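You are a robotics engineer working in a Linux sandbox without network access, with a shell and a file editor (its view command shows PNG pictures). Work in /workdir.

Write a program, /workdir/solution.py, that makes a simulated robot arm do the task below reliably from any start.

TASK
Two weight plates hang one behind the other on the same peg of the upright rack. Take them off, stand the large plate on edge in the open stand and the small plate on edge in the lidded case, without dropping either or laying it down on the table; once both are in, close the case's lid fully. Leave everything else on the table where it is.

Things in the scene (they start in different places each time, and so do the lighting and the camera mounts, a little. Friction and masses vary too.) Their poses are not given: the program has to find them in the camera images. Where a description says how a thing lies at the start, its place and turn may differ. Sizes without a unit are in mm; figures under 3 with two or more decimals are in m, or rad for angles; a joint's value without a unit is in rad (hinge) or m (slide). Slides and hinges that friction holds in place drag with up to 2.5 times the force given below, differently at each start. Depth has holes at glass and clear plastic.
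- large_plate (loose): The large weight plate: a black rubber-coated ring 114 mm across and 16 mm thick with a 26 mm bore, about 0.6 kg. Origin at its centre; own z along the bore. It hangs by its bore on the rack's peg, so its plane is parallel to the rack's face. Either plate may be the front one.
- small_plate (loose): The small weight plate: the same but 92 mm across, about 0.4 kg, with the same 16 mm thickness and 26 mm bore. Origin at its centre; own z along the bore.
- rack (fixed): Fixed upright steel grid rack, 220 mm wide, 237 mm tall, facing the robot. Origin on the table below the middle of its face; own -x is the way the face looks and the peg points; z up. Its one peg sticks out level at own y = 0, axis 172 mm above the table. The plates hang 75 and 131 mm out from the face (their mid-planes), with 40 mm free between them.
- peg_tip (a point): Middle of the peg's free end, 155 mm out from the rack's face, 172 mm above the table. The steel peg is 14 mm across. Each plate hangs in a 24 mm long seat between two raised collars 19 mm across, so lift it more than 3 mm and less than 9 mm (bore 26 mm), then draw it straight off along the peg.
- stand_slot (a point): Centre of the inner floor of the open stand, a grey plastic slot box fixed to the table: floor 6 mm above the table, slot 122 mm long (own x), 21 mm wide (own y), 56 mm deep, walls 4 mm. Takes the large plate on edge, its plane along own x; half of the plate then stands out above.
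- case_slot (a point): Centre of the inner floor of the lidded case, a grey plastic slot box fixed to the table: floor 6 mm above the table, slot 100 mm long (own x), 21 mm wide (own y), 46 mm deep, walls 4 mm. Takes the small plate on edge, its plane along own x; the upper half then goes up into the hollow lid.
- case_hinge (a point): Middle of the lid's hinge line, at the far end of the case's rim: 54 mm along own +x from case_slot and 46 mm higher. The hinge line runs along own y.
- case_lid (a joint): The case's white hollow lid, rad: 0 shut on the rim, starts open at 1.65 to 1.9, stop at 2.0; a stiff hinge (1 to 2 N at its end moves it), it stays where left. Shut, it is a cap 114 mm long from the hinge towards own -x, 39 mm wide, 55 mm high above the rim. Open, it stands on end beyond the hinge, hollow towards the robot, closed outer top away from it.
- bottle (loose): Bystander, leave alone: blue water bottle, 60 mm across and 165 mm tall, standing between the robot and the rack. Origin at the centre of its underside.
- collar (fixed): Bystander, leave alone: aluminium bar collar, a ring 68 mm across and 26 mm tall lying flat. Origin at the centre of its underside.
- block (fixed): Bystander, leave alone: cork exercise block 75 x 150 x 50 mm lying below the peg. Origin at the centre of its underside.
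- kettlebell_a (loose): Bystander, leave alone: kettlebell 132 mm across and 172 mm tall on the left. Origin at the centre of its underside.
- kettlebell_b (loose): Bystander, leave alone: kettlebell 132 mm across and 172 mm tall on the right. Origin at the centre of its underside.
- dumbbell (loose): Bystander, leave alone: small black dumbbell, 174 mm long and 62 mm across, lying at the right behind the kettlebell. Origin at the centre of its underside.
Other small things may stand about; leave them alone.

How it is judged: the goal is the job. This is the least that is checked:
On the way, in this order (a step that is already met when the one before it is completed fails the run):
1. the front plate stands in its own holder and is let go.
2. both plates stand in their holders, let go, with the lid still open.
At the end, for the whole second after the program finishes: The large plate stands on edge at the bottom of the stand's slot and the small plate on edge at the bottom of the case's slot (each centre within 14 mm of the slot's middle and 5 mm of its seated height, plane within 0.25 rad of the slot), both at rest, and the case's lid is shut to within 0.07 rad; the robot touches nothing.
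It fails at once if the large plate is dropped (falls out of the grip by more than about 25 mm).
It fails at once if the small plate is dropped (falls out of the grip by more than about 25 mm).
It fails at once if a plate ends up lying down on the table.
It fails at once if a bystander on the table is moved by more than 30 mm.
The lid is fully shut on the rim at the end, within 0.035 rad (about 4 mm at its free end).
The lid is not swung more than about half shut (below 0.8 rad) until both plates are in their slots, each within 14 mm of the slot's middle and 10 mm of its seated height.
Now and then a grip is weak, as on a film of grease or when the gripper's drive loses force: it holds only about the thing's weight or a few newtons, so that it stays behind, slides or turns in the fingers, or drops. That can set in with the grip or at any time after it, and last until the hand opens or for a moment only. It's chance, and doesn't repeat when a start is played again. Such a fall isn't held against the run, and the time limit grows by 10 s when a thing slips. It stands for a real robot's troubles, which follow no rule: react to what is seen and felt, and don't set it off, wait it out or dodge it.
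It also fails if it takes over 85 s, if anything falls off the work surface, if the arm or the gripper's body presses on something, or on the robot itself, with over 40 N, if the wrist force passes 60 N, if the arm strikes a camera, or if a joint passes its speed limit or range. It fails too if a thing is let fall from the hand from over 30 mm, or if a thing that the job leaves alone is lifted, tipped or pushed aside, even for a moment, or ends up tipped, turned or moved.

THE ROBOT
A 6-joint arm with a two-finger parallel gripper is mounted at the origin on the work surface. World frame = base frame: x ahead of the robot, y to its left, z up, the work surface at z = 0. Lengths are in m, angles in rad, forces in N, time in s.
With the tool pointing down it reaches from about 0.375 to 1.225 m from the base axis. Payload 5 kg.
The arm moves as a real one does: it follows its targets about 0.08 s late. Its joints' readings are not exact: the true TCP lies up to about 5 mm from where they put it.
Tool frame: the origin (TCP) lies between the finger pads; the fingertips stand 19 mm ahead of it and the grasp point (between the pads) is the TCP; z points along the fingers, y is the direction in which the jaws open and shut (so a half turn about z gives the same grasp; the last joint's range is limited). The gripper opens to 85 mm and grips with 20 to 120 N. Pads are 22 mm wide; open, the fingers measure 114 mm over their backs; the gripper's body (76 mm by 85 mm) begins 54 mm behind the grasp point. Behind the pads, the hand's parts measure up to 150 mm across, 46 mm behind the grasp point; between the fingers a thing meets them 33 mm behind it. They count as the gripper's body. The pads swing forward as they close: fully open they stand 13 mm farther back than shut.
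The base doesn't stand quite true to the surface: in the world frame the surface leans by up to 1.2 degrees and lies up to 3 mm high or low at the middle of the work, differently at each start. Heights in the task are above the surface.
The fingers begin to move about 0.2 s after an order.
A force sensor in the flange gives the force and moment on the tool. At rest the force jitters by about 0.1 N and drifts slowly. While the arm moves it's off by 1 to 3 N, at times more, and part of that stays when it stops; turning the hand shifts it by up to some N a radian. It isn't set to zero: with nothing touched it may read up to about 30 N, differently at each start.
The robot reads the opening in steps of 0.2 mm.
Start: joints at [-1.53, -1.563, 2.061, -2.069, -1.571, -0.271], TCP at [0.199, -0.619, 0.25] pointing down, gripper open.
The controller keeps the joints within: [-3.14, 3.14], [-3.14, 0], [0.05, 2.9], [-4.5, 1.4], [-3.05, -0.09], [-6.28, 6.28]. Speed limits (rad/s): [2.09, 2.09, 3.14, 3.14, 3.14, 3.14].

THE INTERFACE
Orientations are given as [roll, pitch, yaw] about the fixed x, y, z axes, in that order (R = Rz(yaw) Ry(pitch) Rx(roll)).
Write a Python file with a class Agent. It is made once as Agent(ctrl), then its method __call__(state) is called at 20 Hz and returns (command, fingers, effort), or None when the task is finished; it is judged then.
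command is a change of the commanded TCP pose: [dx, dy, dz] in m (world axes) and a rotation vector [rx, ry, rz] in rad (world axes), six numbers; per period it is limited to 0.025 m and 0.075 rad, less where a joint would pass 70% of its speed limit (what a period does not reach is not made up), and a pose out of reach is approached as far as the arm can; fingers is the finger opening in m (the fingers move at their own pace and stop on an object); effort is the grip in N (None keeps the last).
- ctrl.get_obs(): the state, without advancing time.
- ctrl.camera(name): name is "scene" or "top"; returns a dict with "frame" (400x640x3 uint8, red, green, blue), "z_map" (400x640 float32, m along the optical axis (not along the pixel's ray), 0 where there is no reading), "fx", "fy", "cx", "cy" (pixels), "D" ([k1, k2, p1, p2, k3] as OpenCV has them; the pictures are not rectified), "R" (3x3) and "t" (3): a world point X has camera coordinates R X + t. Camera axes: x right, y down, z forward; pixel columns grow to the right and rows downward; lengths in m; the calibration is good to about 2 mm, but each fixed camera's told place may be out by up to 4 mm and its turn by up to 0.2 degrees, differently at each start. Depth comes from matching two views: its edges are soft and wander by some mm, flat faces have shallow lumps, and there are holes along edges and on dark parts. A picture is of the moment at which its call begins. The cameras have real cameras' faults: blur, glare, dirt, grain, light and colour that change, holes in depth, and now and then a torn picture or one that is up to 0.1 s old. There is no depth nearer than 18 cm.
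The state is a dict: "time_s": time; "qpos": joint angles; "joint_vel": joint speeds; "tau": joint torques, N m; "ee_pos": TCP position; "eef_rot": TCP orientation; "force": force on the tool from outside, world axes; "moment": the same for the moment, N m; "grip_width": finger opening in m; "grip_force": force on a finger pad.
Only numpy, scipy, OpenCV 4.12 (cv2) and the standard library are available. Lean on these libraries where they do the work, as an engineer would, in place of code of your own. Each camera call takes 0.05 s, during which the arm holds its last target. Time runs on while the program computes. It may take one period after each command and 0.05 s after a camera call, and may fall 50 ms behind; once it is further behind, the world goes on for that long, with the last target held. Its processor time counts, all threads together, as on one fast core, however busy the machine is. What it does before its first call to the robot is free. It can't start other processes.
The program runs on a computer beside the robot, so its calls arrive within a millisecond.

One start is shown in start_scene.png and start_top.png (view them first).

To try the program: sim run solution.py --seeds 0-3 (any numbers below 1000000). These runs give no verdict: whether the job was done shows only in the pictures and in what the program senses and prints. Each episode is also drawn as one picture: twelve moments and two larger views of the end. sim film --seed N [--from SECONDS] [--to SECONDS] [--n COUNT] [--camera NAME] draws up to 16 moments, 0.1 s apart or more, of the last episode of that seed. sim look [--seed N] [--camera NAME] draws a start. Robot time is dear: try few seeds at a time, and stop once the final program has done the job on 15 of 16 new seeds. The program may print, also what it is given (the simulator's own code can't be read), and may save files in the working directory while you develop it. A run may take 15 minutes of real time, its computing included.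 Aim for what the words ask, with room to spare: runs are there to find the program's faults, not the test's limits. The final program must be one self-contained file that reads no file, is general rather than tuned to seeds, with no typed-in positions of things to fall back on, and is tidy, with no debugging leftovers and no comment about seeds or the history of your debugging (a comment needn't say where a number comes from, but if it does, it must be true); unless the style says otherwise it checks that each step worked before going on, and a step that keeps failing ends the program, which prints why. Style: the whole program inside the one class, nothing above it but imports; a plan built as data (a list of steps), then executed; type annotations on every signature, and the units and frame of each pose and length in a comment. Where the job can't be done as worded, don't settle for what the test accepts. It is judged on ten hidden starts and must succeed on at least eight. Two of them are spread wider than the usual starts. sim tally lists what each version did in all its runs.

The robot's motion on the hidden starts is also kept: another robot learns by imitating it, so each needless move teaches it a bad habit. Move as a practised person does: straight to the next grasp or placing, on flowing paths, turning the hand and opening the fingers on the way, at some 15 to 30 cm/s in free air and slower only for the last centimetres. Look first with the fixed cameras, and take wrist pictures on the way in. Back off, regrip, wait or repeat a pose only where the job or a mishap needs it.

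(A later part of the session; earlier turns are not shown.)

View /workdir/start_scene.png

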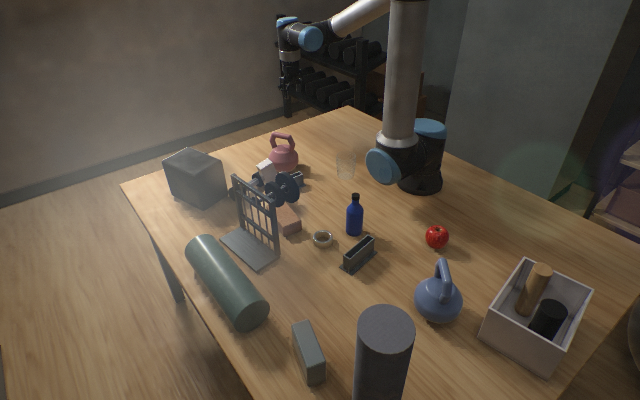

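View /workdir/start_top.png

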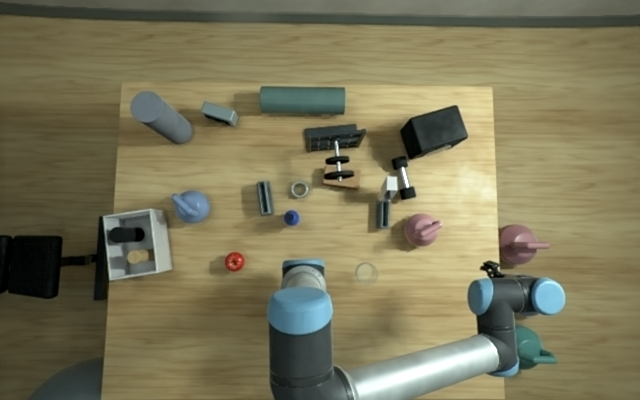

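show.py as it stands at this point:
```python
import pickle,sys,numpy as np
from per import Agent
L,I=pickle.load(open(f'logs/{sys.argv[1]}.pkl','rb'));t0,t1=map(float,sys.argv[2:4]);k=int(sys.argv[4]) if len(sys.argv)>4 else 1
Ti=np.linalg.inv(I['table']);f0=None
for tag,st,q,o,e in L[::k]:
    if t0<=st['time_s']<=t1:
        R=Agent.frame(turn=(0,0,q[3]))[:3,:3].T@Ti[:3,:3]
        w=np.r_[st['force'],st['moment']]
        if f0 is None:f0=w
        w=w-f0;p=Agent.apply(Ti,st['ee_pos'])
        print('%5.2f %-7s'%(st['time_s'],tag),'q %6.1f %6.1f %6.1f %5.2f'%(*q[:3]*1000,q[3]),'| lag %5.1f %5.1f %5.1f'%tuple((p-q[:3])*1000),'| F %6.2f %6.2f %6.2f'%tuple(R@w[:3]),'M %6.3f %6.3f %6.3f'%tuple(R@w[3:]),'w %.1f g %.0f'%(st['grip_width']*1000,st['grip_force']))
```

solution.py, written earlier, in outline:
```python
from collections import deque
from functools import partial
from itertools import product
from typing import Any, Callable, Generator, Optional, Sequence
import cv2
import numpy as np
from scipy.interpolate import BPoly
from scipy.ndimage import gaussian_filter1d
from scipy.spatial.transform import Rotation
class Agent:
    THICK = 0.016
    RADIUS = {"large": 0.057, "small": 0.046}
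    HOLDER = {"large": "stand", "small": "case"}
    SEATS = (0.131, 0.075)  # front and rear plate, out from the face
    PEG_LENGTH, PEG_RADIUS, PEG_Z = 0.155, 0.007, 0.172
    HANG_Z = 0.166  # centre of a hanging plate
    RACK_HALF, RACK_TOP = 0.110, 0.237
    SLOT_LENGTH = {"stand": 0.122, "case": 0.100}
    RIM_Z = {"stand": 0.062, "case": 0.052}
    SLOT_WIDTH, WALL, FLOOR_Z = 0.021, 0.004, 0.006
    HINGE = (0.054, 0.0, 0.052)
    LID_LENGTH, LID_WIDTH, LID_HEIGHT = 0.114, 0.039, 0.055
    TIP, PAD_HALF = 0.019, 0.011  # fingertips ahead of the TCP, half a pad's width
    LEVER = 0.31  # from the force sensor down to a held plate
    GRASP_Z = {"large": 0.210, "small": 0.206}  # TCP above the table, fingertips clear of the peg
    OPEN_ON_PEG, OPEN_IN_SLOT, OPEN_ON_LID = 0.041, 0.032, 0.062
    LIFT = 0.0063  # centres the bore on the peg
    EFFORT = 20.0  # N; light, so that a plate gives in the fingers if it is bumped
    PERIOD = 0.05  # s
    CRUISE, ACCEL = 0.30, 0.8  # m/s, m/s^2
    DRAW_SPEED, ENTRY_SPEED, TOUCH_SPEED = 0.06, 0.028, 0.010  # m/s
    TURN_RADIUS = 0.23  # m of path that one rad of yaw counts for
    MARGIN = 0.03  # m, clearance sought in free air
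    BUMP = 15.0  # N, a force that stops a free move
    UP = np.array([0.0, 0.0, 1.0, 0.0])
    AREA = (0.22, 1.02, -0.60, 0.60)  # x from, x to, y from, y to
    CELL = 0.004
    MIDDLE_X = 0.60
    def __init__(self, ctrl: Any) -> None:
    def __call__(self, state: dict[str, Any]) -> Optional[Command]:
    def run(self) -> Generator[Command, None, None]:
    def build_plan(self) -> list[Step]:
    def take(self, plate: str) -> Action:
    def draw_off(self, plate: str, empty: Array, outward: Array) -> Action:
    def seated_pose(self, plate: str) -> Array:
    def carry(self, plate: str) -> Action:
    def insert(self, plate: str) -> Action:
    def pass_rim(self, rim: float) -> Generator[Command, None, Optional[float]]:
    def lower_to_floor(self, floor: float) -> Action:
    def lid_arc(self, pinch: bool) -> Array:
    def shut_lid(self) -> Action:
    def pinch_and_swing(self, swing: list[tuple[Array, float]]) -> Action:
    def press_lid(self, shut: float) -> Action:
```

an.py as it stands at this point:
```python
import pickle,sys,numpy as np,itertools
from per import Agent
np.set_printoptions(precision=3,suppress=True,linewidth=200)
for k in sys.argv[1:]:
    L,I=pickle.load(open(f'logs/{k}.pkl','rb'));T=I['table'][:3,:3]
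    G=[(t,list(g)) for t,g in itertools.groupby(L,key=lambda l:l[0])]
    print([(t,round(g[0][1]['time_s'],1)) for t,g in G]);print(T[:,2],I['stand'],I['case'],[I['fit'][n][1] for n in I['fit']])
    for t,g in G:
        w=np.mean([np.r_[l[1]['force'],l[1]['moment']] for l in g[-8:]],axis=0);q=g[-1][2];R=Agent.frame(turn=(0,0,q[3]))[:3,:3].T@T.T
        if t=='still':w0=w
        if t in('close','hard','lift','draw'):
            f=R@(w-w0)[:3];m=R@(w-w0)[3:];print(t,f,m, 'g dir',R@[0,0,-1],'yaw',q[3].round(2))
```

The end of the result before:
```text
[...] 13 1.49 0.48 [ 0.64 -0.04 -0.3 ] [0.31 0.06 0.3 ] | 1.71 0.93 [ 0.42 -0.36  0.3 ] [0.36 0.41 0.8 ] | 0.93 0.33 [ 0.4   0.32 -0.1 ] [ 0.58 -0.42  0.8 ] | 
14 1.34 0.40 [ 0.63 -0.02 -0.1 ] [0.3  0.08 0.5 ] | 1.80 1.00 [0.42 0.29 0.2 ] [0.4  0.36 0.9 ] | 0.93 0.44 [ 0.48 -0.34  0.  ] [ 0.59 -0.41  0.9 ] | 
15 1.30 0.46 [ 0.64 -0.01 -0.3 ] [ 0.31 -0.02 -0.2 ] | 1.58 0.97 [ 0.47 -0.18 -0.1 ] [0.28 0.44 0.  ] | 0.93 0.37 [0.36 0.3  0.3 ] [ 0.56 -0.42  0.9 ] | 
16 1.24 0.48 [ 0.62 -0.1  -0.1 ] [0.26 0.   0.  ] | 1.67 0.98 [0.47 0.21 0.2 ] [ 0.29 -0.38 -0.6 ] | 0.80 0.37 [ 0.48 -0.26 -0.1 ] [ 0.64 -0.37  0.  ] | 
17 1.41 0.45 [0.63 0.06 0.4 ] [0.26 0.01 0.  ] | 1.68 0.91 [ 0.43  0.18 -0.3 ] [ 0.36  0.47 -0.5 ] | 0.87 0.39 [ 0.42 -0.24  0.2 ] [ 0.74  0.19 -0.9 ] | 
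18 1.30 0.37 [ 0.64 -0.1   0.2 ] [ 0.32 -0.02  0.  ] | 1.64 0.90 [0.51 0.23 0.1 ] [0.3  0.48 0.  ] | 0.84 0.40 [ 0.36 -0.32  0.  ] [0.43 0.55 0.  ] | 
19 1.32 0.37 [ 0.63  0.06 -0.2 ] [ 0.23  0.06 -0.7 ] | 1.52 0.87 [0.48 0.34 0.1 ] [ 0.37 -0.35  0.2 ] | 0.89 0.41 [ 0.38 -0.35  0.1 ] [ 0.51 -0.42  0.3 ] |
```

```bash
cd /workdir; cat > dev_tail.py <<'E'

import pickle,sys
Base=Agent
class Agent(Base):
    PROBE=@PROBE@
    f=None
    def __call__(s,st):
        if s.f is None:
            k='%08d'%abs(st['force'][0]*1e6);print('KEY',k);s.f=open(f'/workdir/logs/{k}.pkl','wb');s.fits={};s.last=None
        c=super().__call__(st)
        g=s.program;n=[]
        while g is not None and getattr(g,'gi_frame',None): n.append(g.gi_code.co_name);g=g.gi_yieldfrom
        tag='/'.join(x for x in n[1:] if x not in('hold',))
        pickle.dump((tag,st,s.pose.copy(),s.fingers,s.table),s.f);s.f.flush()
        if c is None: print('T %.1f'%st['time_s'])
        return c
    def fit(s,v,n,g):
        r=super().fit(v,n,g);s.fits.setdefault(n,[]).append(r.round(5).tolist());return r
    def survey(s):
        r=super().survey();s.shift0=s.shift.copy();print(list(s.hanging),'shift',(s.shift*1000).round(1),'lid %.2f'%s.lid_angle);return r
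    def take(s,p):
        s.cur=p;r=yield from super().take(p);s.k=0
        print('%.1f take'%s.state['time_s'],p,r,'d %.1f'%(s.off_centre*1000),'shift',(s.shift*1000).round(1));return r
    def pass_rim(s,rim):
        r=yield from super().pass_rim(rim)
        if r is not None: print('%.1f RIM side %.1f dz %.1f'%(s.state['time_s'],r*1000,(s.pose[2]-rim)*1000))
        return r
    def lower_to_floor(s,floor):
        if s.PROBE:
            g=s.pose.copy();aim=s.seated_pose(s.cur);h=s.HOLDER[s.cur];m=[]
            for d in (1,-1):
                e=d*s.heading(s.places[h][2]+np.pi/2)
                yield from s.hold(3);w=s.mean_wrench(2)
                for i in range(30):
                    yield s.command(s.pose+e*.0004)
                    if i>2 and abs(s.in_hand(s.wrenches[-1]-w)[3])>.25:break
                m.append((s.measured_pose()-aim)@e*d)
                for p in s.timed([([g],.02)]): yield s.command(p)
            print('DATA',dict(h=h,ey=float(np.mean(m)),gap=float(m[0]-m[1]),fits=s.fits,shift0=s.shift0.tolist(),shift=s.shift.tolist(),d=s.off_centre,yaw=float(g[3]),first=len(s.hanging)))
            yield from s.hold(6)
        g=s.pose.copy();r=yield from super().lower_to_floor(floor)
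        print('%.1f floor'%s.state['time_s'],r,'moved',(s.in_hand(np.r_[(s.pose-g)[:2],0,0,0,0])[:2]*1000).round(1),'yaw %.3f left %.1f'%((s.pose-g)[3],(s.pose[2]-floor)*1000));return r
    def pinch_and_swing(s,sw):
        print('PINCH');return (yield from super().pinch_and_swing(sw))
    def press_lid(s,z):
        r=yield from super().press_lid(z);print('%.1f press'%s.state['time_s'],r,'dz %.1f'%((s.pose[2]-z)*1000));return r
E
cat > dr.sh <<'E'
#!/bin/bash
# usage: dr.sh seeds probe
(cat solution.py; sed "s/@PROBE@/${2:-0}/" dev_tail.py; [ -n "$3" ] && cat $3) > dev.py
sim run dev.py --seeds $1 > log; cat log >> all.log
python3 - <<'P'
import re,os
for s,k in re.findall(r'seed (\d+):.*?KEY (\d+)',open('log').read(),re.S): os.rename(f'logs/{k}.pkl',f'logs/s{s}.pkl')
P
grep -v -e KEY -e '^  printed' log | cut -c1-170 | sed 's/(forces smoothed.*limit)//'
E
chmod +x dr.sh
cat > show.py <<'E'
import pickle,sys,numpy as np
from solution import Agent
def load(s):
    f=open(f'logs/s{s}.pkl','rb');L=[]
    try:
        while 1:L.append(pickle.load(f))
    except Exception: return L
if __name__=='__main__':
  L=load(sys.argv[1]);t0,t1=map(float,sys.argv[2:4]);k=int(sys.argv[4]) if len(sys.argv)>4 else 1;f0=None
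  for tag,st,q,o,T in L[::k]:
    if t0<=st['time_s']<=t1:
        Ti=np.linalg.inv(T);R=Agent.frame(turn=(0,0,q[3]))[:3,:3].T@Ti[:3,:3]
        w=np.r_[st['force'],st['moment']]
        if f0 is None:f0=w
        w=w-f0;p=Agent.apply(Ti,st['ee_pos'])
        print('%5.2f %-14s'%(st['time_s'],tag[-14:]),'%6.1f %6.1f %5.1f %5.2f'%(*q[:3]*1000,q[3]),'|%5.1f %5.1f %5.1f'%tuple((p-q[:3])*1000),'|%5.1f %5.1f %5.1f'%tuple(R@w[:3]),'|%5.2f %5.2f %5.2f'%tuple(R@w[3:]),'w%.1f g%.0f'%(st['grip_width']*1000,st['grip_force']))
E
./dr.sh 0-3 1
```

```text
seed 0: ran (34.11 s, 0.76 s of it while the program computed)
  peaks : {'wrist_N': 31.16, 'joint_speed': 0.31}
    ['small', 'large'] shift [-5. -2.] lid 1.71
    6.6 take small None d 0.7 shift [-5.6 -2.7]
    10.0 RIM side 2.4 dz 0.3
    DATA {'h': 'case', 'ey': 0.005404757663956297, 'gap': 0.005264906067396524, 'fits': {'rack': [[0.70697, 0.0503, -0.10511], [0.69563, 0.04777, -0.10621]], 'case': [[0.
    13.7 floor None moved [-0.1  0.1] yaw 0.000 left 0.7
    19.9 take large None d -0.2 shift [-5.9 -2.5]
    DATA {'h': 'stand', 'ey': 0.0014658063167329218, 'gap': 0.005164363438100171, 'fits': {'rack': [[0.70697, 0.0503, -0.10511], [0.69563, 0.04777, -0.10621]], 'case': [[
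    26.2 floor None moved [-0.5 -0.2] yaw 0.000 left -0.8
    32.1 press None dz 2.1
    Both plates are in their holders and the lid is shut.
    T 32.8
seed 1: ran (34.75 s, 0.75 s of it while the program computed)
  peaks : {'wrist_N': 32.23, 'joint_speed': 0.43}
    ['small', 'large'] shift [ 2.7 -2.1] lid 1.68
    6.3 take small None d 3.4 shift [ 3.9 -5.2]
    DATA {'h': 'case', 'ey': 0.0013098072130345115, 'gap': 0.005629016921710557, 'fits': {'rack': [[0.61284, 0.08268, 0.37104], [0.61924, 0.07751, 0.35188]], 'case': [[0.
    12.6 floor None moved [-0. -0.] yaw 0.000 left -0.5
    18.1 take large None d 0.9 shift [ 4.4 -6. ]
    20.9 RIM side 5.1 dz -1.2
    21.6 RIM side 1.7 dz -1.0
    DATA {'h': 'stand', 'ey': 0.0036877379630646787, 'gap': 0.005602425478035473, 'fits': {'rack': [[0.61284, 0.08268, 0.37104], [0.61924, 0.07751, 0.35188]], 'case': [[0
    25.8 floor None moved [-0.1  0.1] yaw 0.000 left -0.5
    PINCH
    32.4 press None dz 9.3
    Both plates are in their holders and the lid is shut.
    T 33.5
seed 2: ran (35.55 s, 0.7 s of it while the program computed)
  peaks : {'wrist_N': 29.14, 'joint_speed': 0.3}
    ['small', 'large'] shift [-2.2  3.4] lid 1.66
    6.1 take small None d 5.8 shift [-2.1 -2.3]
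    9.3 RIM side -1.0 dz -0.7
    9.9 RIM side 4.6 dz -0.7
    DATA {'h': 'case', 'ey': 0.0063351872433996875, 'gap': 0.005786471322516628, 'fits': {'rack': [[0.69562, -0.06814, 0.03674], [0.6902, -0.05959, 0.03256]], 'case': [[0
    15.8 floor None moved [ 3.4 -0.4] yaw 0.003 left -0.2
    21.6 take large None d -1.5 shift [-3.7 -0.9]
    DATA {'h': 'stand', 'ey': 0.0010820238628593175, 'gap': 0.005274707689934273, 'fits': {'rack': [[0.69562, -0.06814, 0.03674], [0.6902, -0.05959, 0.03256]], 'case': [[
    28.1 floor None moved [-0.3 -0.1] yaw 0.000 left -1.1
    33.5 press None dz -0.2
    Both plates are in their holders and the lid is shut.
    T 34.2
seed 3: ran (33.75 s, 0.75 s of it while the program computed)
  peaks : {'wrist_N': 37.79, 'joint_speed': 0.45}
    ['small', 'large'] shift [0.3 0.8] lid 1.71
    6.7 take small None d -2.2 shift [-0.1  3. ]
    DATA {'h': 'case', 'ey': 0.0018382787312628038, 'gap': 0.005234819457882047, 'fits': {'rack': [[0.69158, 0.069, -0.05624], [0.69291, 0.07346, -0.05606]], 'case': [[0.
    13.6 floor None moved [ 1.6 -0.3] yaw 0.002 left -0.5
    19.4 take large None d 0.7 shift [-1.5  2.3]
    DATA {'h': 'stand', 'ey': 0.0004045915881403122, 'gap': 0.00521423619316022, 'fits': {'rack': [[0.69158, 0.069, -0.05624], [0.69291, 0.07346, -0.05606]], 'case': [[0.
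    26.1 floor None moved [ 1.6 -0.3] yaw 0.000 left -0.1
    31.8 press None dz -2.1
    Both plates are in their holders and the lid is shut.
    T 32.5
seed 0 drawn, picture: /workdir/pics/film_27_0.png
seed 1 drawn, picture: /workdir/pics/film_27_1.png
seed 2 drawn, picture: /workdir/pics/film_27_2.png
seed 3 drawn, picture: /workdir/pics/film_27_3.png
4 run
```

View /workdir/pics/film_27_1.png

```bash
cd /workdir; python3 show.py 2 3.9 6.3; echo; python3 show.py 2 8.7 10.6; echo; python3 show.py 1 28.6 33 2
```

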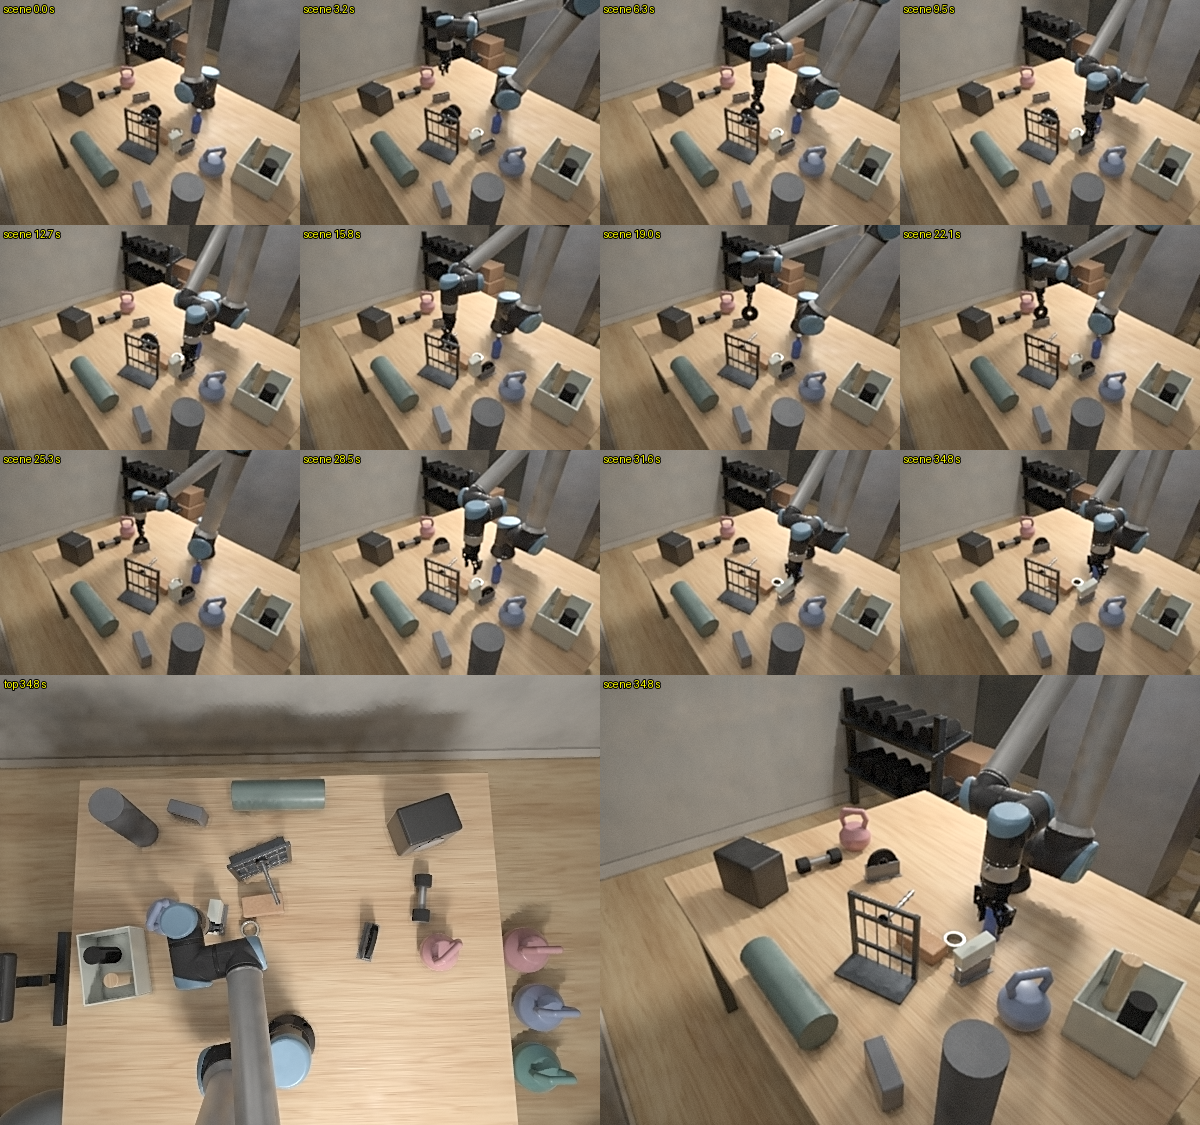

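```text
 3.90 ke/take/follow  562.5  -69.5 241.1 -1.53 | -0.8  -1.3  18.1 |  0.0   0.0   0.0 | 0.00  0.00  0.00 w41.1 g0
 3.95 ke/take/follow  562.5  -69.5 234.5 -1.53 | -0.0  -0.3  17.9 |  0.6   1.1  -0.3 |-0.03 -0.05 -0.01 w41.1 g0
 4.00 ke/take/follow  562.5  -69.5 229.9 -1.53 |  0.2  -0.0  14.8 |  0.0   0.9  -2.3 |-0.06 -0.11 -0.00 w41.1 g0
 4.05 ke/take/follow  562.5  -69.5 225.9 -1.53 | -0.0   0.1  11.5 |  2.4   1.7  -3.9 |-0.09 -0.12  0.01 w41.1 g0
 4.10 ke/take/follow  562.5  -69.5 221.9 -1.53 | -0.1   0.1   9.8 |  2.0  -0.0  -2.5 |-0.09 -0.13 -0.00 w41.1 g0
 4.15 ke/take/follow  562.5  -69.5 217.9 -1.53 | -0.1   0.1   9.4 |  1.3  -1.2  -1.6 |-0.08 -0.12  0.00 w41.1 g0
 4.20 ke/take/follow  562.5  -69.5 213.9 -1.53 | -0.1   0.0   9.4 |  1.2  -0.6  -1.2 |-0.09 -0.13 -0.01 w41.1 g0
 4.25 ke/take/follow  562.5  -69.5 210.0 -1.53 | -0.0   0.0   9.5 |  1.2   0.2  -1.5 |-0.08 -0.12  0.00 w41.1 g0
 4.30 ke/take/follow  562.5  -69.5 207.0 -1.53 |  0.0  -0.0   8.5 |  1.2   0.5  -1.8 |-0.08 -0.13  0.00 w41.1 g0
 4.35 ke/take/follow  562.5  -69.5 206.0 -1.53 | -0.0   0.0   5.6 |  1.3  -0.5  -2.5 |-0.08 -0.14  0.00 w41.1 g0
 4.40 take/take       562.5  -69.5 206.0 -1.53 | -0.1   0.0   2.3 |  1.5  -0.6  -2.9 |-0.09 -0.13 -0.00 w41.1 g0
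 4.45 take/take       562.5  -69.5 206.0 -1.53 | -0.2   0.1   0.4 |  0.9  -0.0  -2.4 |-0.09 -0.13 -0.00 w41.1 g0
 4.50 take/take       562.5  -69.5 206.0 -1.53 | -0.2   0.1  -0.2 |  0.8  -0.2  -1.6 |-0.09 -0.12 -0.00 w41.1 g0
 4.55 take/take       562.5  -69.5 206.0 -1.53 | -0.1   0.0  -0.2 |  1.2   0.1  -1.6 |-0.08 -0.13 -0.00 w41.1 g0
 4.60 take/take       562.5  -69.5 206.0 -1.53 | -0.0   0.0  -0.1 |  1.2   0.1  -1.4 |-0.08 -0.13 -0.00 w41.1 g0
 4.65 ke/settle_grip  562.5  -69.5 206.0 -1.53 | -0.0  -0.0  -0.0 |  1.4   0.2  -1.6 |-0.08 -0.13 -0.01 w35.0 g0
 4.70 ke/settle_grip  562.5  -69.5 206.0 -1.53 | -0.0  -0.0  -0.0 |  1.3  -0.1  -1.4 |-0.09 -0.13 -0.01 w27.8 g0
 4.75 ke/settle_grip  562.4  -69.5 206.0 -1.53 |  0.1  -0.0   0.0 |  1.6  -4.8   2.3 |-1.41 -0.22 -0.01 w20.2 g2
 4.80 ke/settle_grip  562.4  -69.5 206.0 -1.53 |  0.2  -0.0   0.1 |  0.8   1.9  -0.4 | 0.26 -0.04 -0.01 w15.4 g23
 4.85 /take/draw_off  562.4  -69.5 206.8 -1.53 |  0.2  -0.1  -0.6 |  1.5   1.4  -0.9 | 0.29 -0.22  0.00 w15.4 g23
 4.90 /take/draw_off  562.4  -69.5 208.0 -1.53 |  0.1  -0.1  -1.8 |  1.9   1.4  -2.7 | 0.32 -0.30 -0.01 w15.4 g23
 4.95 /take/draw_off  562.4  -69.5 209.2 -1.53 | -0.1   0.0  -2.7 |  1.2  -0.2  -6.1 |-0.11 -0.12 -0.00 w15.4 g22
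 5.00 /take/draw_off  562.4  -69.5 210.3 -1.53 | -0.3   0.1  -3.1 |  1.3  -0.4  -6.6 |-0.10 -0.12 -0.00 w15.4 g23
 5.05 /take/draw_off  562.4  -69.5 211.5 -1.53 | -0.3   0.1  -3.2 |  1.2  -0.5  -5.8 |-0.08 -0.13  0.01 w15.4 g23
 5.10 /take/draw_off  562.4  -69.5 212.3 -1.53 | -0.3   0.1  -2.8 |  1.9   0.4  -6.3 |-0.07 -0.12 -0.00 w15.4 g23
 5.15 /take/draw_off  562.4  -69.5 212.3 -1.53 | -0.2   0.1  -1.6 |  1.9  -0.5  -5.7 |-0.08 -0.13 -0.00 w15.4 g23
 5.20 /take/draw_off  562.4  -69.5 212.3 -1.53 | -0.2   0.1  -0.7 |  1.3  -0.1  -5.7 |-0.08 -0.12 -0.00 w15.4 g23
 5.25 /take/draw_off  562.4  -69.5 212.3 -1.53 | -0.2   0.1  -0.3 |  1.4  -0.1  -5.2 |-0.07 -0.13  0.01 w15.4 g23
 5.30 /take/draw_off  562.4  -69.5 212.3 -1.53 | -0.2   0.1  -0.2 |  1.4  -0.3  -5.8 |-0.09 -0.12  0.00 w15.4 g23
 5.35 /take/draw_off  561.4  -69.6 212.3 -1.53 |  0.8   0.1  -0.3 |  1.4  -0.3  -5.5 |-0.08 -0.12  0.00 w15.4 g23
 5.40 /take/draw_off  558.7  -69.7 212.3 -1.53 |  3.3   0.2  -0.3 |  1.2   0.1  -5.6 | 0.01 -0.13  0.00 w15.4 g23
 5.45 /take/draw_off  555.8  -69.8 212.3 -1.53 |  5.6   0.3  -0.3 |  1.7   0.8  -5.6 | 0.12 -0.15  0.00 w15.4 g22
 5.50 /take/draw_off  552.8  -69.9 212.3 -1.53 |  6.6   0.3  -0.3 |  1.6  -0.5  -5.7 | 0.03 -0.13 -0.00 w15.4 g23
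 5.55 /take/draw_off  549.9  -70.0 212.3 -1.53 |  6.8   0.3  -0.3 |  1.3  -0.6  -5.5 |-0.05 -0.13 -0.00 w15.4 g23
 5.60 /take/draw_off  546.9  -70.1 212.3 -1.53 |  6.8   0.4  -0.3 |  0.5  -0.2  -5.3 |-0.07 -0.13  0.01 w15.4 g23
 5.65 /take/draw_off  544.0  -70.2 212.3 -1.53 |  6.8   0.4  -0.3 |  1.0  -0.2  -6.0 |-0.08 -0.12  0.00 w15.4 g23
 5.70 /take/draw_off  541.0  -70.3 212.3 -1.53 |  6.8   0.4  -0.3 |  1.5   0.4  -5.4 |-0.08 -0.12  0.00 w15.4 g23
 5.75 /take/draw_off  538.1  -70.4 212.3 -1.53 |  6.8   0.4  -0.3 |  2.0   0.4  -5.5 |-0.08 -0.12 -0.00 w15.4 g23
 5.80 /take/draw_off  535.1  -70.5 212.3 -1.53 |  6.8   0.4  -0.3 |  1.5   0.3  -5.6 |-0.09 -0.12  0.00 w15.4 g23
 5.85 /take/draw_off  532.2  -70.6 212.3 -1.53 |  6.8   0.4  -0.3 |  2.2  -0.5  -5.3 |-0.08 -0.12  0.00 w15.4 g23
 5.90 /take/draw_off  529.2  -70.8 212.3 -1.53 |  6.8   0.4  -0.3 |  2.2   0.3  -5.4 |-0.07 -0.13 -0.00 w15.4 g23
 5.95 /take/draw_off  526.3  -70.9 212.3 -1.53 |  6.8   0.4  -0.3 |  1.5  -0.5  -6.0 |-0.08 -0.12 -0.00 w15.4 g23
 6.00 /take/draw_off  523.3  -71.0 212.3 -1.53 |  6.8   0.4  -0.3 |  1.7  -0.2  -5.8 |-0.08 -0.12  0.00 w15.4 g23
 6.05 /take/draw_off  520.4  -71.1 212.3 -1.53 |  6.8   0.4  -0.3 |  1.0  -0.9  -4.7 |-0.08 -0.13  0.00 w15.4 g23
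 6.10 carry/follow    516.9  -71.3 213.8 -1.53 |  7.3   0.5  -1.8 |  1.2  -0.3  -5.9 |-0.08 -0.13 -0.00 w15.4 g23
 6.15 carry/follow    513.0  -71.8 217.3 -1.53 |  8.2   0.8  -5.2 |  0.7   0.2  -6.5 |-0.03 -0.13  0.00 w15.4 g23
 6.20 carry/follow    509.3  -72.8 223.3 -1.53 |  8.5   1.7 -10.2 |  0.8   0.8  -7.5 |-0.03 -0.11  0.00 w15.4 g22
 6.25 carry/follow    505.7  -74.7 231.2 -1.53 |  8.3   3.2 -15.5 |  2.1  -0.3  -7.3 |-0.08 -0.06  0.00 w15.4 g22
 6.30 carry/follow    503.0  -76.7 238.1 -1.54 |  7.2   4.4 -17.4 |  1.2   0.9  -7.9 |-0.10 -0.01  0.00 w15.4 g22

 8.70 s_rim/pass_rim  431.8 -208.5 142.8 -2.96 | -0.2   0.2   3.1 |  0.0   0.0   0.0 | 0.00  0.00  0.00 w15.4 g22
 8.75 s_rim/pass_rim  431.8 -208.5 141.4 -2.96 | -0.2   0.2   3.1 | -0.2  -0.1  -0.5 | 0.01 -0.00 -0.00 w15.4 g22
 8.80 s_rim/pass_rim  431.8 -208.5 140.0 -2.96 | -0.2   0.2   3.1 |  0.1   0.1   0.3 | 0.01  0.00 -0.01 w15.4 g22
 8.85 s_rim/pass_rim  431.8 -208.5 139.2 -2.96 | -0.2   0.2   2.4 |  0.4  -0.1   0.3 | 0.00  0.01 -0.01 w15.4 g22
 8.90 s_rim/pass_rim  431.8 -208.5 138.5 -2.96 | -0.2   0.2   1.8 | -0.1  -0.4  -0.2 | 0.01 -0.01 -0.00 w15.4 g22
 8.95 s_rim/pass_rim  431.8 -208.5 137.7 -2.96 | -0.2   0.2   1.5 |  0.4  -0.3  -0.5 |-0.00 -0.00 -0.00 w15.4 g22
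 9.00 s_rim/pass_rim  431.8 -208.5 137.0 -2.96 | -0.2   0.2   1.5 |  0.5  -0.4   0.1 | 0.01 -0.00 -0.01 w15.4 g22
 9.05 s_rim/pass_rim  431.8 -208.5 136.2 -2.96 | -0.2   0.2   1.5 |  0.5  -0.4   2.6 |-0.11 -0.04  0.00 w15.4 g23
 9.10 s_rim/pass_rim  431.8 -208.5 136.2 -2.96 |  0.1  -0.1   1.2 |  2.1  -5.2  21.0 |-1.66 -0.61 -0.01 w15.6 g26
 9.15 s_rim/pass_rim  431.8 -208.5 136.2 -2.96 |  0.5  -0.4   1.0 |  2.7  -7.5  29.7 |-2.64 -0.94 -0.01 w15.6 g28
 9.20 s_rim/pass_rim  431.8 -208.5 136.2 -2.96 |  0.6  -0.5   1.0 |  3.2  -8.7  29.9 |-2.86 -1.04 -0.01 w15.6 g29
 9.25 /pass_rim/stop  432.5 -209.0 137.3 -2.96 |  0.0   0.0   0.0 |  3.3  -8.6  29.5 |-2.87 -1.07 -0.01 w15.6 g29
 9.30 insert          432.5 -209.0 138.0 -2.96 |  0.0  -0.0  -0.7 |  3.4  -8.1  25.6 |-2.72 -1.07 -0.01 w15.6 g28
 9.35 insert          432.5 -209.3 139.1 -2.96 |  0.1   0.2  -1.5 |  2.7  -6.6  13.4 |-2.22 -0.98 -0.01 w15.6 g27
 9.40 insert          432.5 -210.4 139.3 -2.96 | -0.0   1.3  -1.3 |  0.2  -0.5  -0.2 | 0.01  0.03  0.00 w15.4 g23
 9.45 insert          432.6 -211.7 139.3 -2.96 | -0.2   2.5  -0.8 |  0.1  -0.9   0.1 |-0.10  0.01  0.01 w15.4 g23
 9.50 insert          432.6 -212.4 139.3 -2.96 | -0.2   2.6  -0.4 |  0.3  -0.2  -0.1 |-0.05  0.01 -0.00 w15.4 g23
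 9.55 s_rim/pass_rim  432.6 -212.4 138.5 -2.96 | -0.2   1.5   0.5 |  0.2   0.1  -0.3 | 0.04 -0.01  0.01 w15.4 g23
 9.60 s_rim/pass_rim  432.6 -212.4 137.8 -2.96 | -0.2   0.6   1.2 |  0.4   0.8   0.2 | 0.09 -0.02  0.00 w15.4 g23
 9.65 s_rim/pass_rim  432.6 -212.4 137.0 -2.96 | -0.1   0.2   1.6 |  0.1   0.4   0.5 | 0.04  0.00 -0.00 w15.4 g23
 9.70 s_rim/pass_rim  432.6 -212.4 136.3 -2.96 | -0.1   0.1   1.6 | -0.0   0.1   0.3 | 0.01  0.00 -0.00 w15.4 g23
 9.75 s_rim/pass_rim  432.6 -212.4 136.3 -2.96 |  0.1  -0.1   1.2 |  1.5  -3.6  18.9 |-1.23 -0.50 -0.01 w15.6 g25
 9.80 s_rim/pass_rim  432.6 -212.4 136.3 -2.96 |  0.4  -0.4   1.0 |  2.5  -6.1  27.4 |-2.14 -0.81  0.01 w15.6 g28
 9.85 s_rim/pass_rim  432.6 -212.4 136.3 -2.96 |  0.6  -0.6   1.0 |  3.0  -7.1  27.7 |-2.35 -0.92  0.00 w15.6 g28
 9.90 /pass_rim/stop  433.2 -213.0 137.3 -2.96 |  0.0   0.0   0.0 |  3.1  -7.3  27.3 |-2.38 -0.95  0.01 w15.6 g28
 9.95 insert          433.2 -213.0 138.2 -2.96 |  0.0  -0.0  -0.9 |  3.2  -7.1  23.5 |-2.28 -0.96 -0.00 w15.6 g28
10.00 insert          433.1 -212.6 139.2 -2.96 |  0.2  -0.4  -1.6 |  2.9  -5.9  11.9 |-1.94 -0.86 -0.00 w15.6 g26
10.05 insert          432.8 -211.2 139.3 -2.96 |  0.4  -1.7  -1.3 | -0.1  -0.2   0.1 | 0.03  0.09  0.01 w15.4 g23
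10.10 insert          432.4 -209.8 139.3 -2.96 |  0.6  -2.7  -0.7 |  0.2   0.5  -0.1 | 0.11 -0.01 -0.00 w15.4 g23
10.15 insert          432.0 -208.3 139.3 -2.96 |  0.7  -3.2  -0.3 |  0.3   0.2  -0.2 | 0.07  0.01 -0.01 w15.4 g23
10.20 insert          431.7 -206.9 139.3 -2.96 |  0.7  -3.3  -0.2 |  0.7   0.4  -0.0 | 0.02 -0.00 -0.01 w15.4 g23
10.25 insert          431.3 -205.5 139.3 -2.96 |  0.7  -3.3  -0.2 |  0.4   0.8  -0.1 | 0.01  0.00  0.00 w15.4 g23
10.30 insert          431.1 -204.6 139.3 -2.96 |  0.6  -2.7  -0.2 | -0.2   0.4  -0.7 | 0.01 -0.00 -0.00 w15.4 g23
10.35 s_rim/pass_rim  431.1 -204.6 138.5 -2.96 |  0.2  -1.3   0.5 |  0.3  -0.3  -0.3 |-0.05  0.00 -0.00 w15.4 g23
10.40 s_rim/pass_rim  431.1 -204.6 137.8 -2.96 | -0.1  -0.2   1.2 |  0.6  -0.8   0.1 |-0.11  0.01  0.01 w15.4 g23
10.45 s_rim/pass_rim  431.1 -204.6 137.0 -2.96 | -0.2   0.1   1.5 |  0.3  -0.3   0.0 |-0.03  0.00  0.00 w15.4 g23
10.50 s_rim/pass_rim  431.1 -204.6 136.3 -2.96 | -0.2   0.2   1.6 |  0.4  -0.1   0.1 | 0.01  0.00 -0.01 w15.4 g23
10.55 s_rim/pass_rim  431.1 -204.6 135.5 -2.96 | -0.2   0.2   1.6 |  0.1  -0.3  -0.3 | 0.01  0.00 -0.00 w15.4 g23
10.60 s_rim/pass_rim  431.1 -204.6 134.8 -2.96 | -0.2   0.2   1.6 |  0.4  -0.1  -0.0 | 0.02 -0.01  0.00 w15.4 g23

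28.65 hut_lid/follow  551.9  235.2 200.4 -0.14 | -1.4  -4.3  26.8 |  0.0   0.0   0.0 | 0.00  0.00  0.00 w62.1 g0
28.75 hut_lid/follow  552.0  235.4 184.9 -0.14 | -0.2  -0.5  19.9 | -0.5   1.4  -1.7 |-0.05  0.00 -0.00 w62.1 g0
28.85 hut_lid/follow  552.0  235.4 173.0 -0.14 | -0.2   0.0  14.4 |  0.6   0.5  -2.7 |-0.12  0.02  0.01 w62.1 g0
28.95 hut_lid/follow  552.0  235.4 161.0 -0.14 | -0.1   0.0  14.1 | -0.2   1.3  -1.8 |-0.13  0.01  0.00 w62.1 g0
29.05 hut_lid/follow  552.0  235.4 150.1 -0.14 |  0.0   0.0  13.2 |  1.2   1.6  -2.9 |-0.12  0.01  0.01 w62.1 g0
29.15 hut_lid/follow  552.0  235.4 146.1 -0.14 | -0.1  -0.0   6.1 |  0.2   1.1  -3.5 |-0.13  0.02  0.01 w62.1 g0
29.25 inch_and_swing  552.0  235.4 146.1 -0.14 | -0.3  -0.0   0.3 | -0.2   1.2  -3.5 |-0.13  0.01  0.00 w62.1 g0
29.35 inch_and_swing  552.0  235.4 146.1 -0.14 | -0.1  -0.0  -0.2 |  0.1   0.9  -2.3 |-0.13  0.01  0.00 w62.1 g0
29.45 ng/settle_grip  552.0  235.4 146.1 -0.14 | -0.0  -0.0  -0.1 |  0.2   1.1  -2.2 |-0.12  0.00  0.00 w56.2 g0
29.55 ng/settle_grip  552.1  236.4 146.1 -0.14 | -0.1  -0.9   0.0 |  4.0  24.0   5.9 | 6.32 -0.93 -0.11 w41.4 g12
29.65 ng/settle_grip  552.3  237.6 146.1 -0.14 |  0.2  -0.7   0.5 |  0.8  13.3   1.1 | 2.54 -0.04  0.21 w38.7 g26
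29.75 inch_and_swing  551.4  237.8 146.6 -0.14 |  1.2  -0.3  -0.1 |  1.2  -1.3   3.5 |-1.43 -0.08  0.44 w38.7 g27
29.85 inch_and_swing  545.1  238.6 150.2 -0.14 |  6.9  -1.0  -3.2 |  5.3   0.1  -2.2 |-0.79 -1.26  0.37 w38.7 g26
29.95 inch_and_swing  537.1  239.7 153.9 -0.14 |  9.9  -1.4  -4.2 |  6.6   0.4  -3.1 |-0.39 -1.72  0.10 w38.7 g26
30.05 inch_and_swing  528.7  240.9 156.9 -0.14 | 10.4  -1.5  -3.5 |  5.0  -0.7  -1.9 |-0.67 -1.61  0.10 w38.7 g26
30.15 inch_and_swing  520.2  242.0 159.3 -0.14 | 10.7  -1.6  -2.6 |  4.9  -1.9  -1.6 |-0.94 -1.63  0.10 w38.7 g26
30.25 inch_and_swing  511.4  243.2 160.9 -0.14 | 11.0  -1.6  -1.6 |  5.1  -2.5  -0.1 |-1.24 -1.68  0.12 w38.7 g26
30.35 inch_and_swing  502.7  244.4 161.8 -0.14 | 11.2  -1.6  -0.7 |  6.7  -4.4   0.8 |-1.60 -1.72  0.12 w38.7 g26
30.45 inch_and_swing  493.8  245.5 162.0 -0.14 | 11.3  -1.6   0.3 |  6.2  -5.2   2.2 |-1.87 -1.69  0.13 w38.7 g26
30.55 inch_and_swing  485.0  246.6 161.5 -0.14 | 11.4  -1.6   1.2 |  5.1  -5.8   4.0 |-2.04 -1.63  0.10 w38.7 g27
30.65 inch_and_swing  476.2  247.7 160.3 -0.14 | 11.5  -1.6   2.2 |  4.3  -5.0   7.5 |-2.01 -1.49  0.10 w38.7 g27
30.75 inch_and_swing  467.5  248.7 158.4 -0.14 | 11.5  -1.5   3.1 |  2.7  -6.1   7.9 |-2.04 -1.28  0.10 w38.7 g28
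30.85 inch_and_swing  459.0  249.7 155.8 -0.14 | 11.3  -1.4   4.0 |  1.9  -6.2  10.2 |-1.98 -1.01  0.10 w38.7 g28
30.95 inch_and_swing  450.7  250.7 152.6 -0.14 | 11.0  -1.3   4.8 |  2.2  -5.6  10.6 |-1.82 -0.69  0.09 w38.7 g29
31.05 inch_and_swing  442.7  251.7 148.7 -0.14 | 10.6  -1.3   5.6 | -0.2  -4.0  12.3 |-1.75 -0.31  0.09 w38.7 g29
31.15 inch_and_swing  435.1  252.7 144.1 -0.14 | 10.1  -1.2   6.3 | -1.7  -4.6  12.9 |-1.78  0.10  0.09 w38.7 g30
31.25 inch_and_swing  427.9  253.6 139.0 -0.14 |  9.6  -1.2   7.0 | -3.0  -4.5  14.7 |-1.86  0.52  0.08 w38.7 g30
31.35 inch_and_swing  421.2  254.4 133.4 -0.14 |  8.9  -1.1   7.5 | -4.4  -5.2  14.7 |-1.87  0.87  0.09 w38.7 g31
31.45 inch_and_swing  414.9  255.2 127.2 -0.14 |  8.3  -1.0   8.1 | -6.4  -5.1  14.2 |-1.75  1.15  0.09 w38.7 g31
31.55 inch_and_swing  410.9  255.7 122.8 -0.14 |  5.7  -0.7   6.2 | -5.8  -3.6  11.6 |-1.47  1.20  0.10 w38.7 g31
31.65 inch_and_swing  408.8  256.0 120.2 -0.14 |  3.1  -0.4   3.8 | -3.8  -2.3   7.6 |-1.00  0.63  0.11 w38.7 g31
31.75 inch_and_swing  406.7  256.2 117.5 -0.14 |  2.8  -0.3   3.5 | -5.8  -3.3  10.0 |-1.26  1.18  0.09 w38.7 g31
31.85 inch_and_swing  404.6  256.5 114.8 -0.14 |  2.7  -0.3   3.6 | -5.8  -3.1   9.7 |-1.29  1.08  0.10 w38.7 g32
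31.95 inch_and_swing  402.7  256.7 112.0 -0.14 |  2.6  -0.3   3.7 | -5.3  -2.7   8.3 |-1.29  0.99  0.10 w38.7 g32
32.05 inch_and_swing  401.1  257.0 109.5 -0.14 |  2.3  -0.3   3.3 | -5.3  -3.3   8.2 |-1.30  1.06  0.10 w38.7 g32
32.15 _lid/press_lid  401.1  257.0 108.5 -0.14 |  0.5  -0.1   1.7 | -5.0  -2.9   6.9 |-1.17  0.95  0.10 w38.7 g32
32.25 _lid/press_lid  401.1  257.0 107.5 -0.14 | -0.2  -0.0   1.3 |-15.9  -3.9  14.7 |-1.40  3.77  0.07 w38.7 g32
32.35 press_lid/stop  400.4  257.0 107.6 -0.14 |  0.0   0.0   0.0 |-24.0  -3.7  19.9 |-1.50  5.98  0.05 w38.7 g33
32.45 d/open_fingers  400.4  257.0 107.6 -0.14 | -0.4   0.0  -0.4 | -7.5  -0.7   3.7 |-0.65  1.71  0.14 w38.7 g31
32.55 d/open_fingers  400.4  257.0 107.6 -0.14 | -0.4  -0.0  -0.2 | -4.3  -0.0  -0.4 |-0.37  1.11  0.18 w38.7 g31
32.65 d/open_fingers  400.4  257.0 107.6 -0.14 | -0.2  -0.0  -0.1 |  0.3   1.0  -2.1 |-0.13  0.00  0.01 w44.5 g0
32.75 shut_lid        400.4  257.0 108.4 -0.14 | -0.0   0.0  -0.9 |  0.0   0.9  -2.0 |-0.13  0.01  0.01 w59.2 g0
32.85 shut_lid        400.4  257.0 115.1 -0.14 | -0.1  -0.0  -6.9 |  0.3   1.0  -2.7 |-0.13  0.02  0.00 w62.1 g0
32.95 shut_lid        400.4  257.0 128.6 -0.14 | -0.2  -0.1 -15.0 | -0.1   1.6  -2.5 |-0.13  0.02  0.01 w62.1 g0
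```

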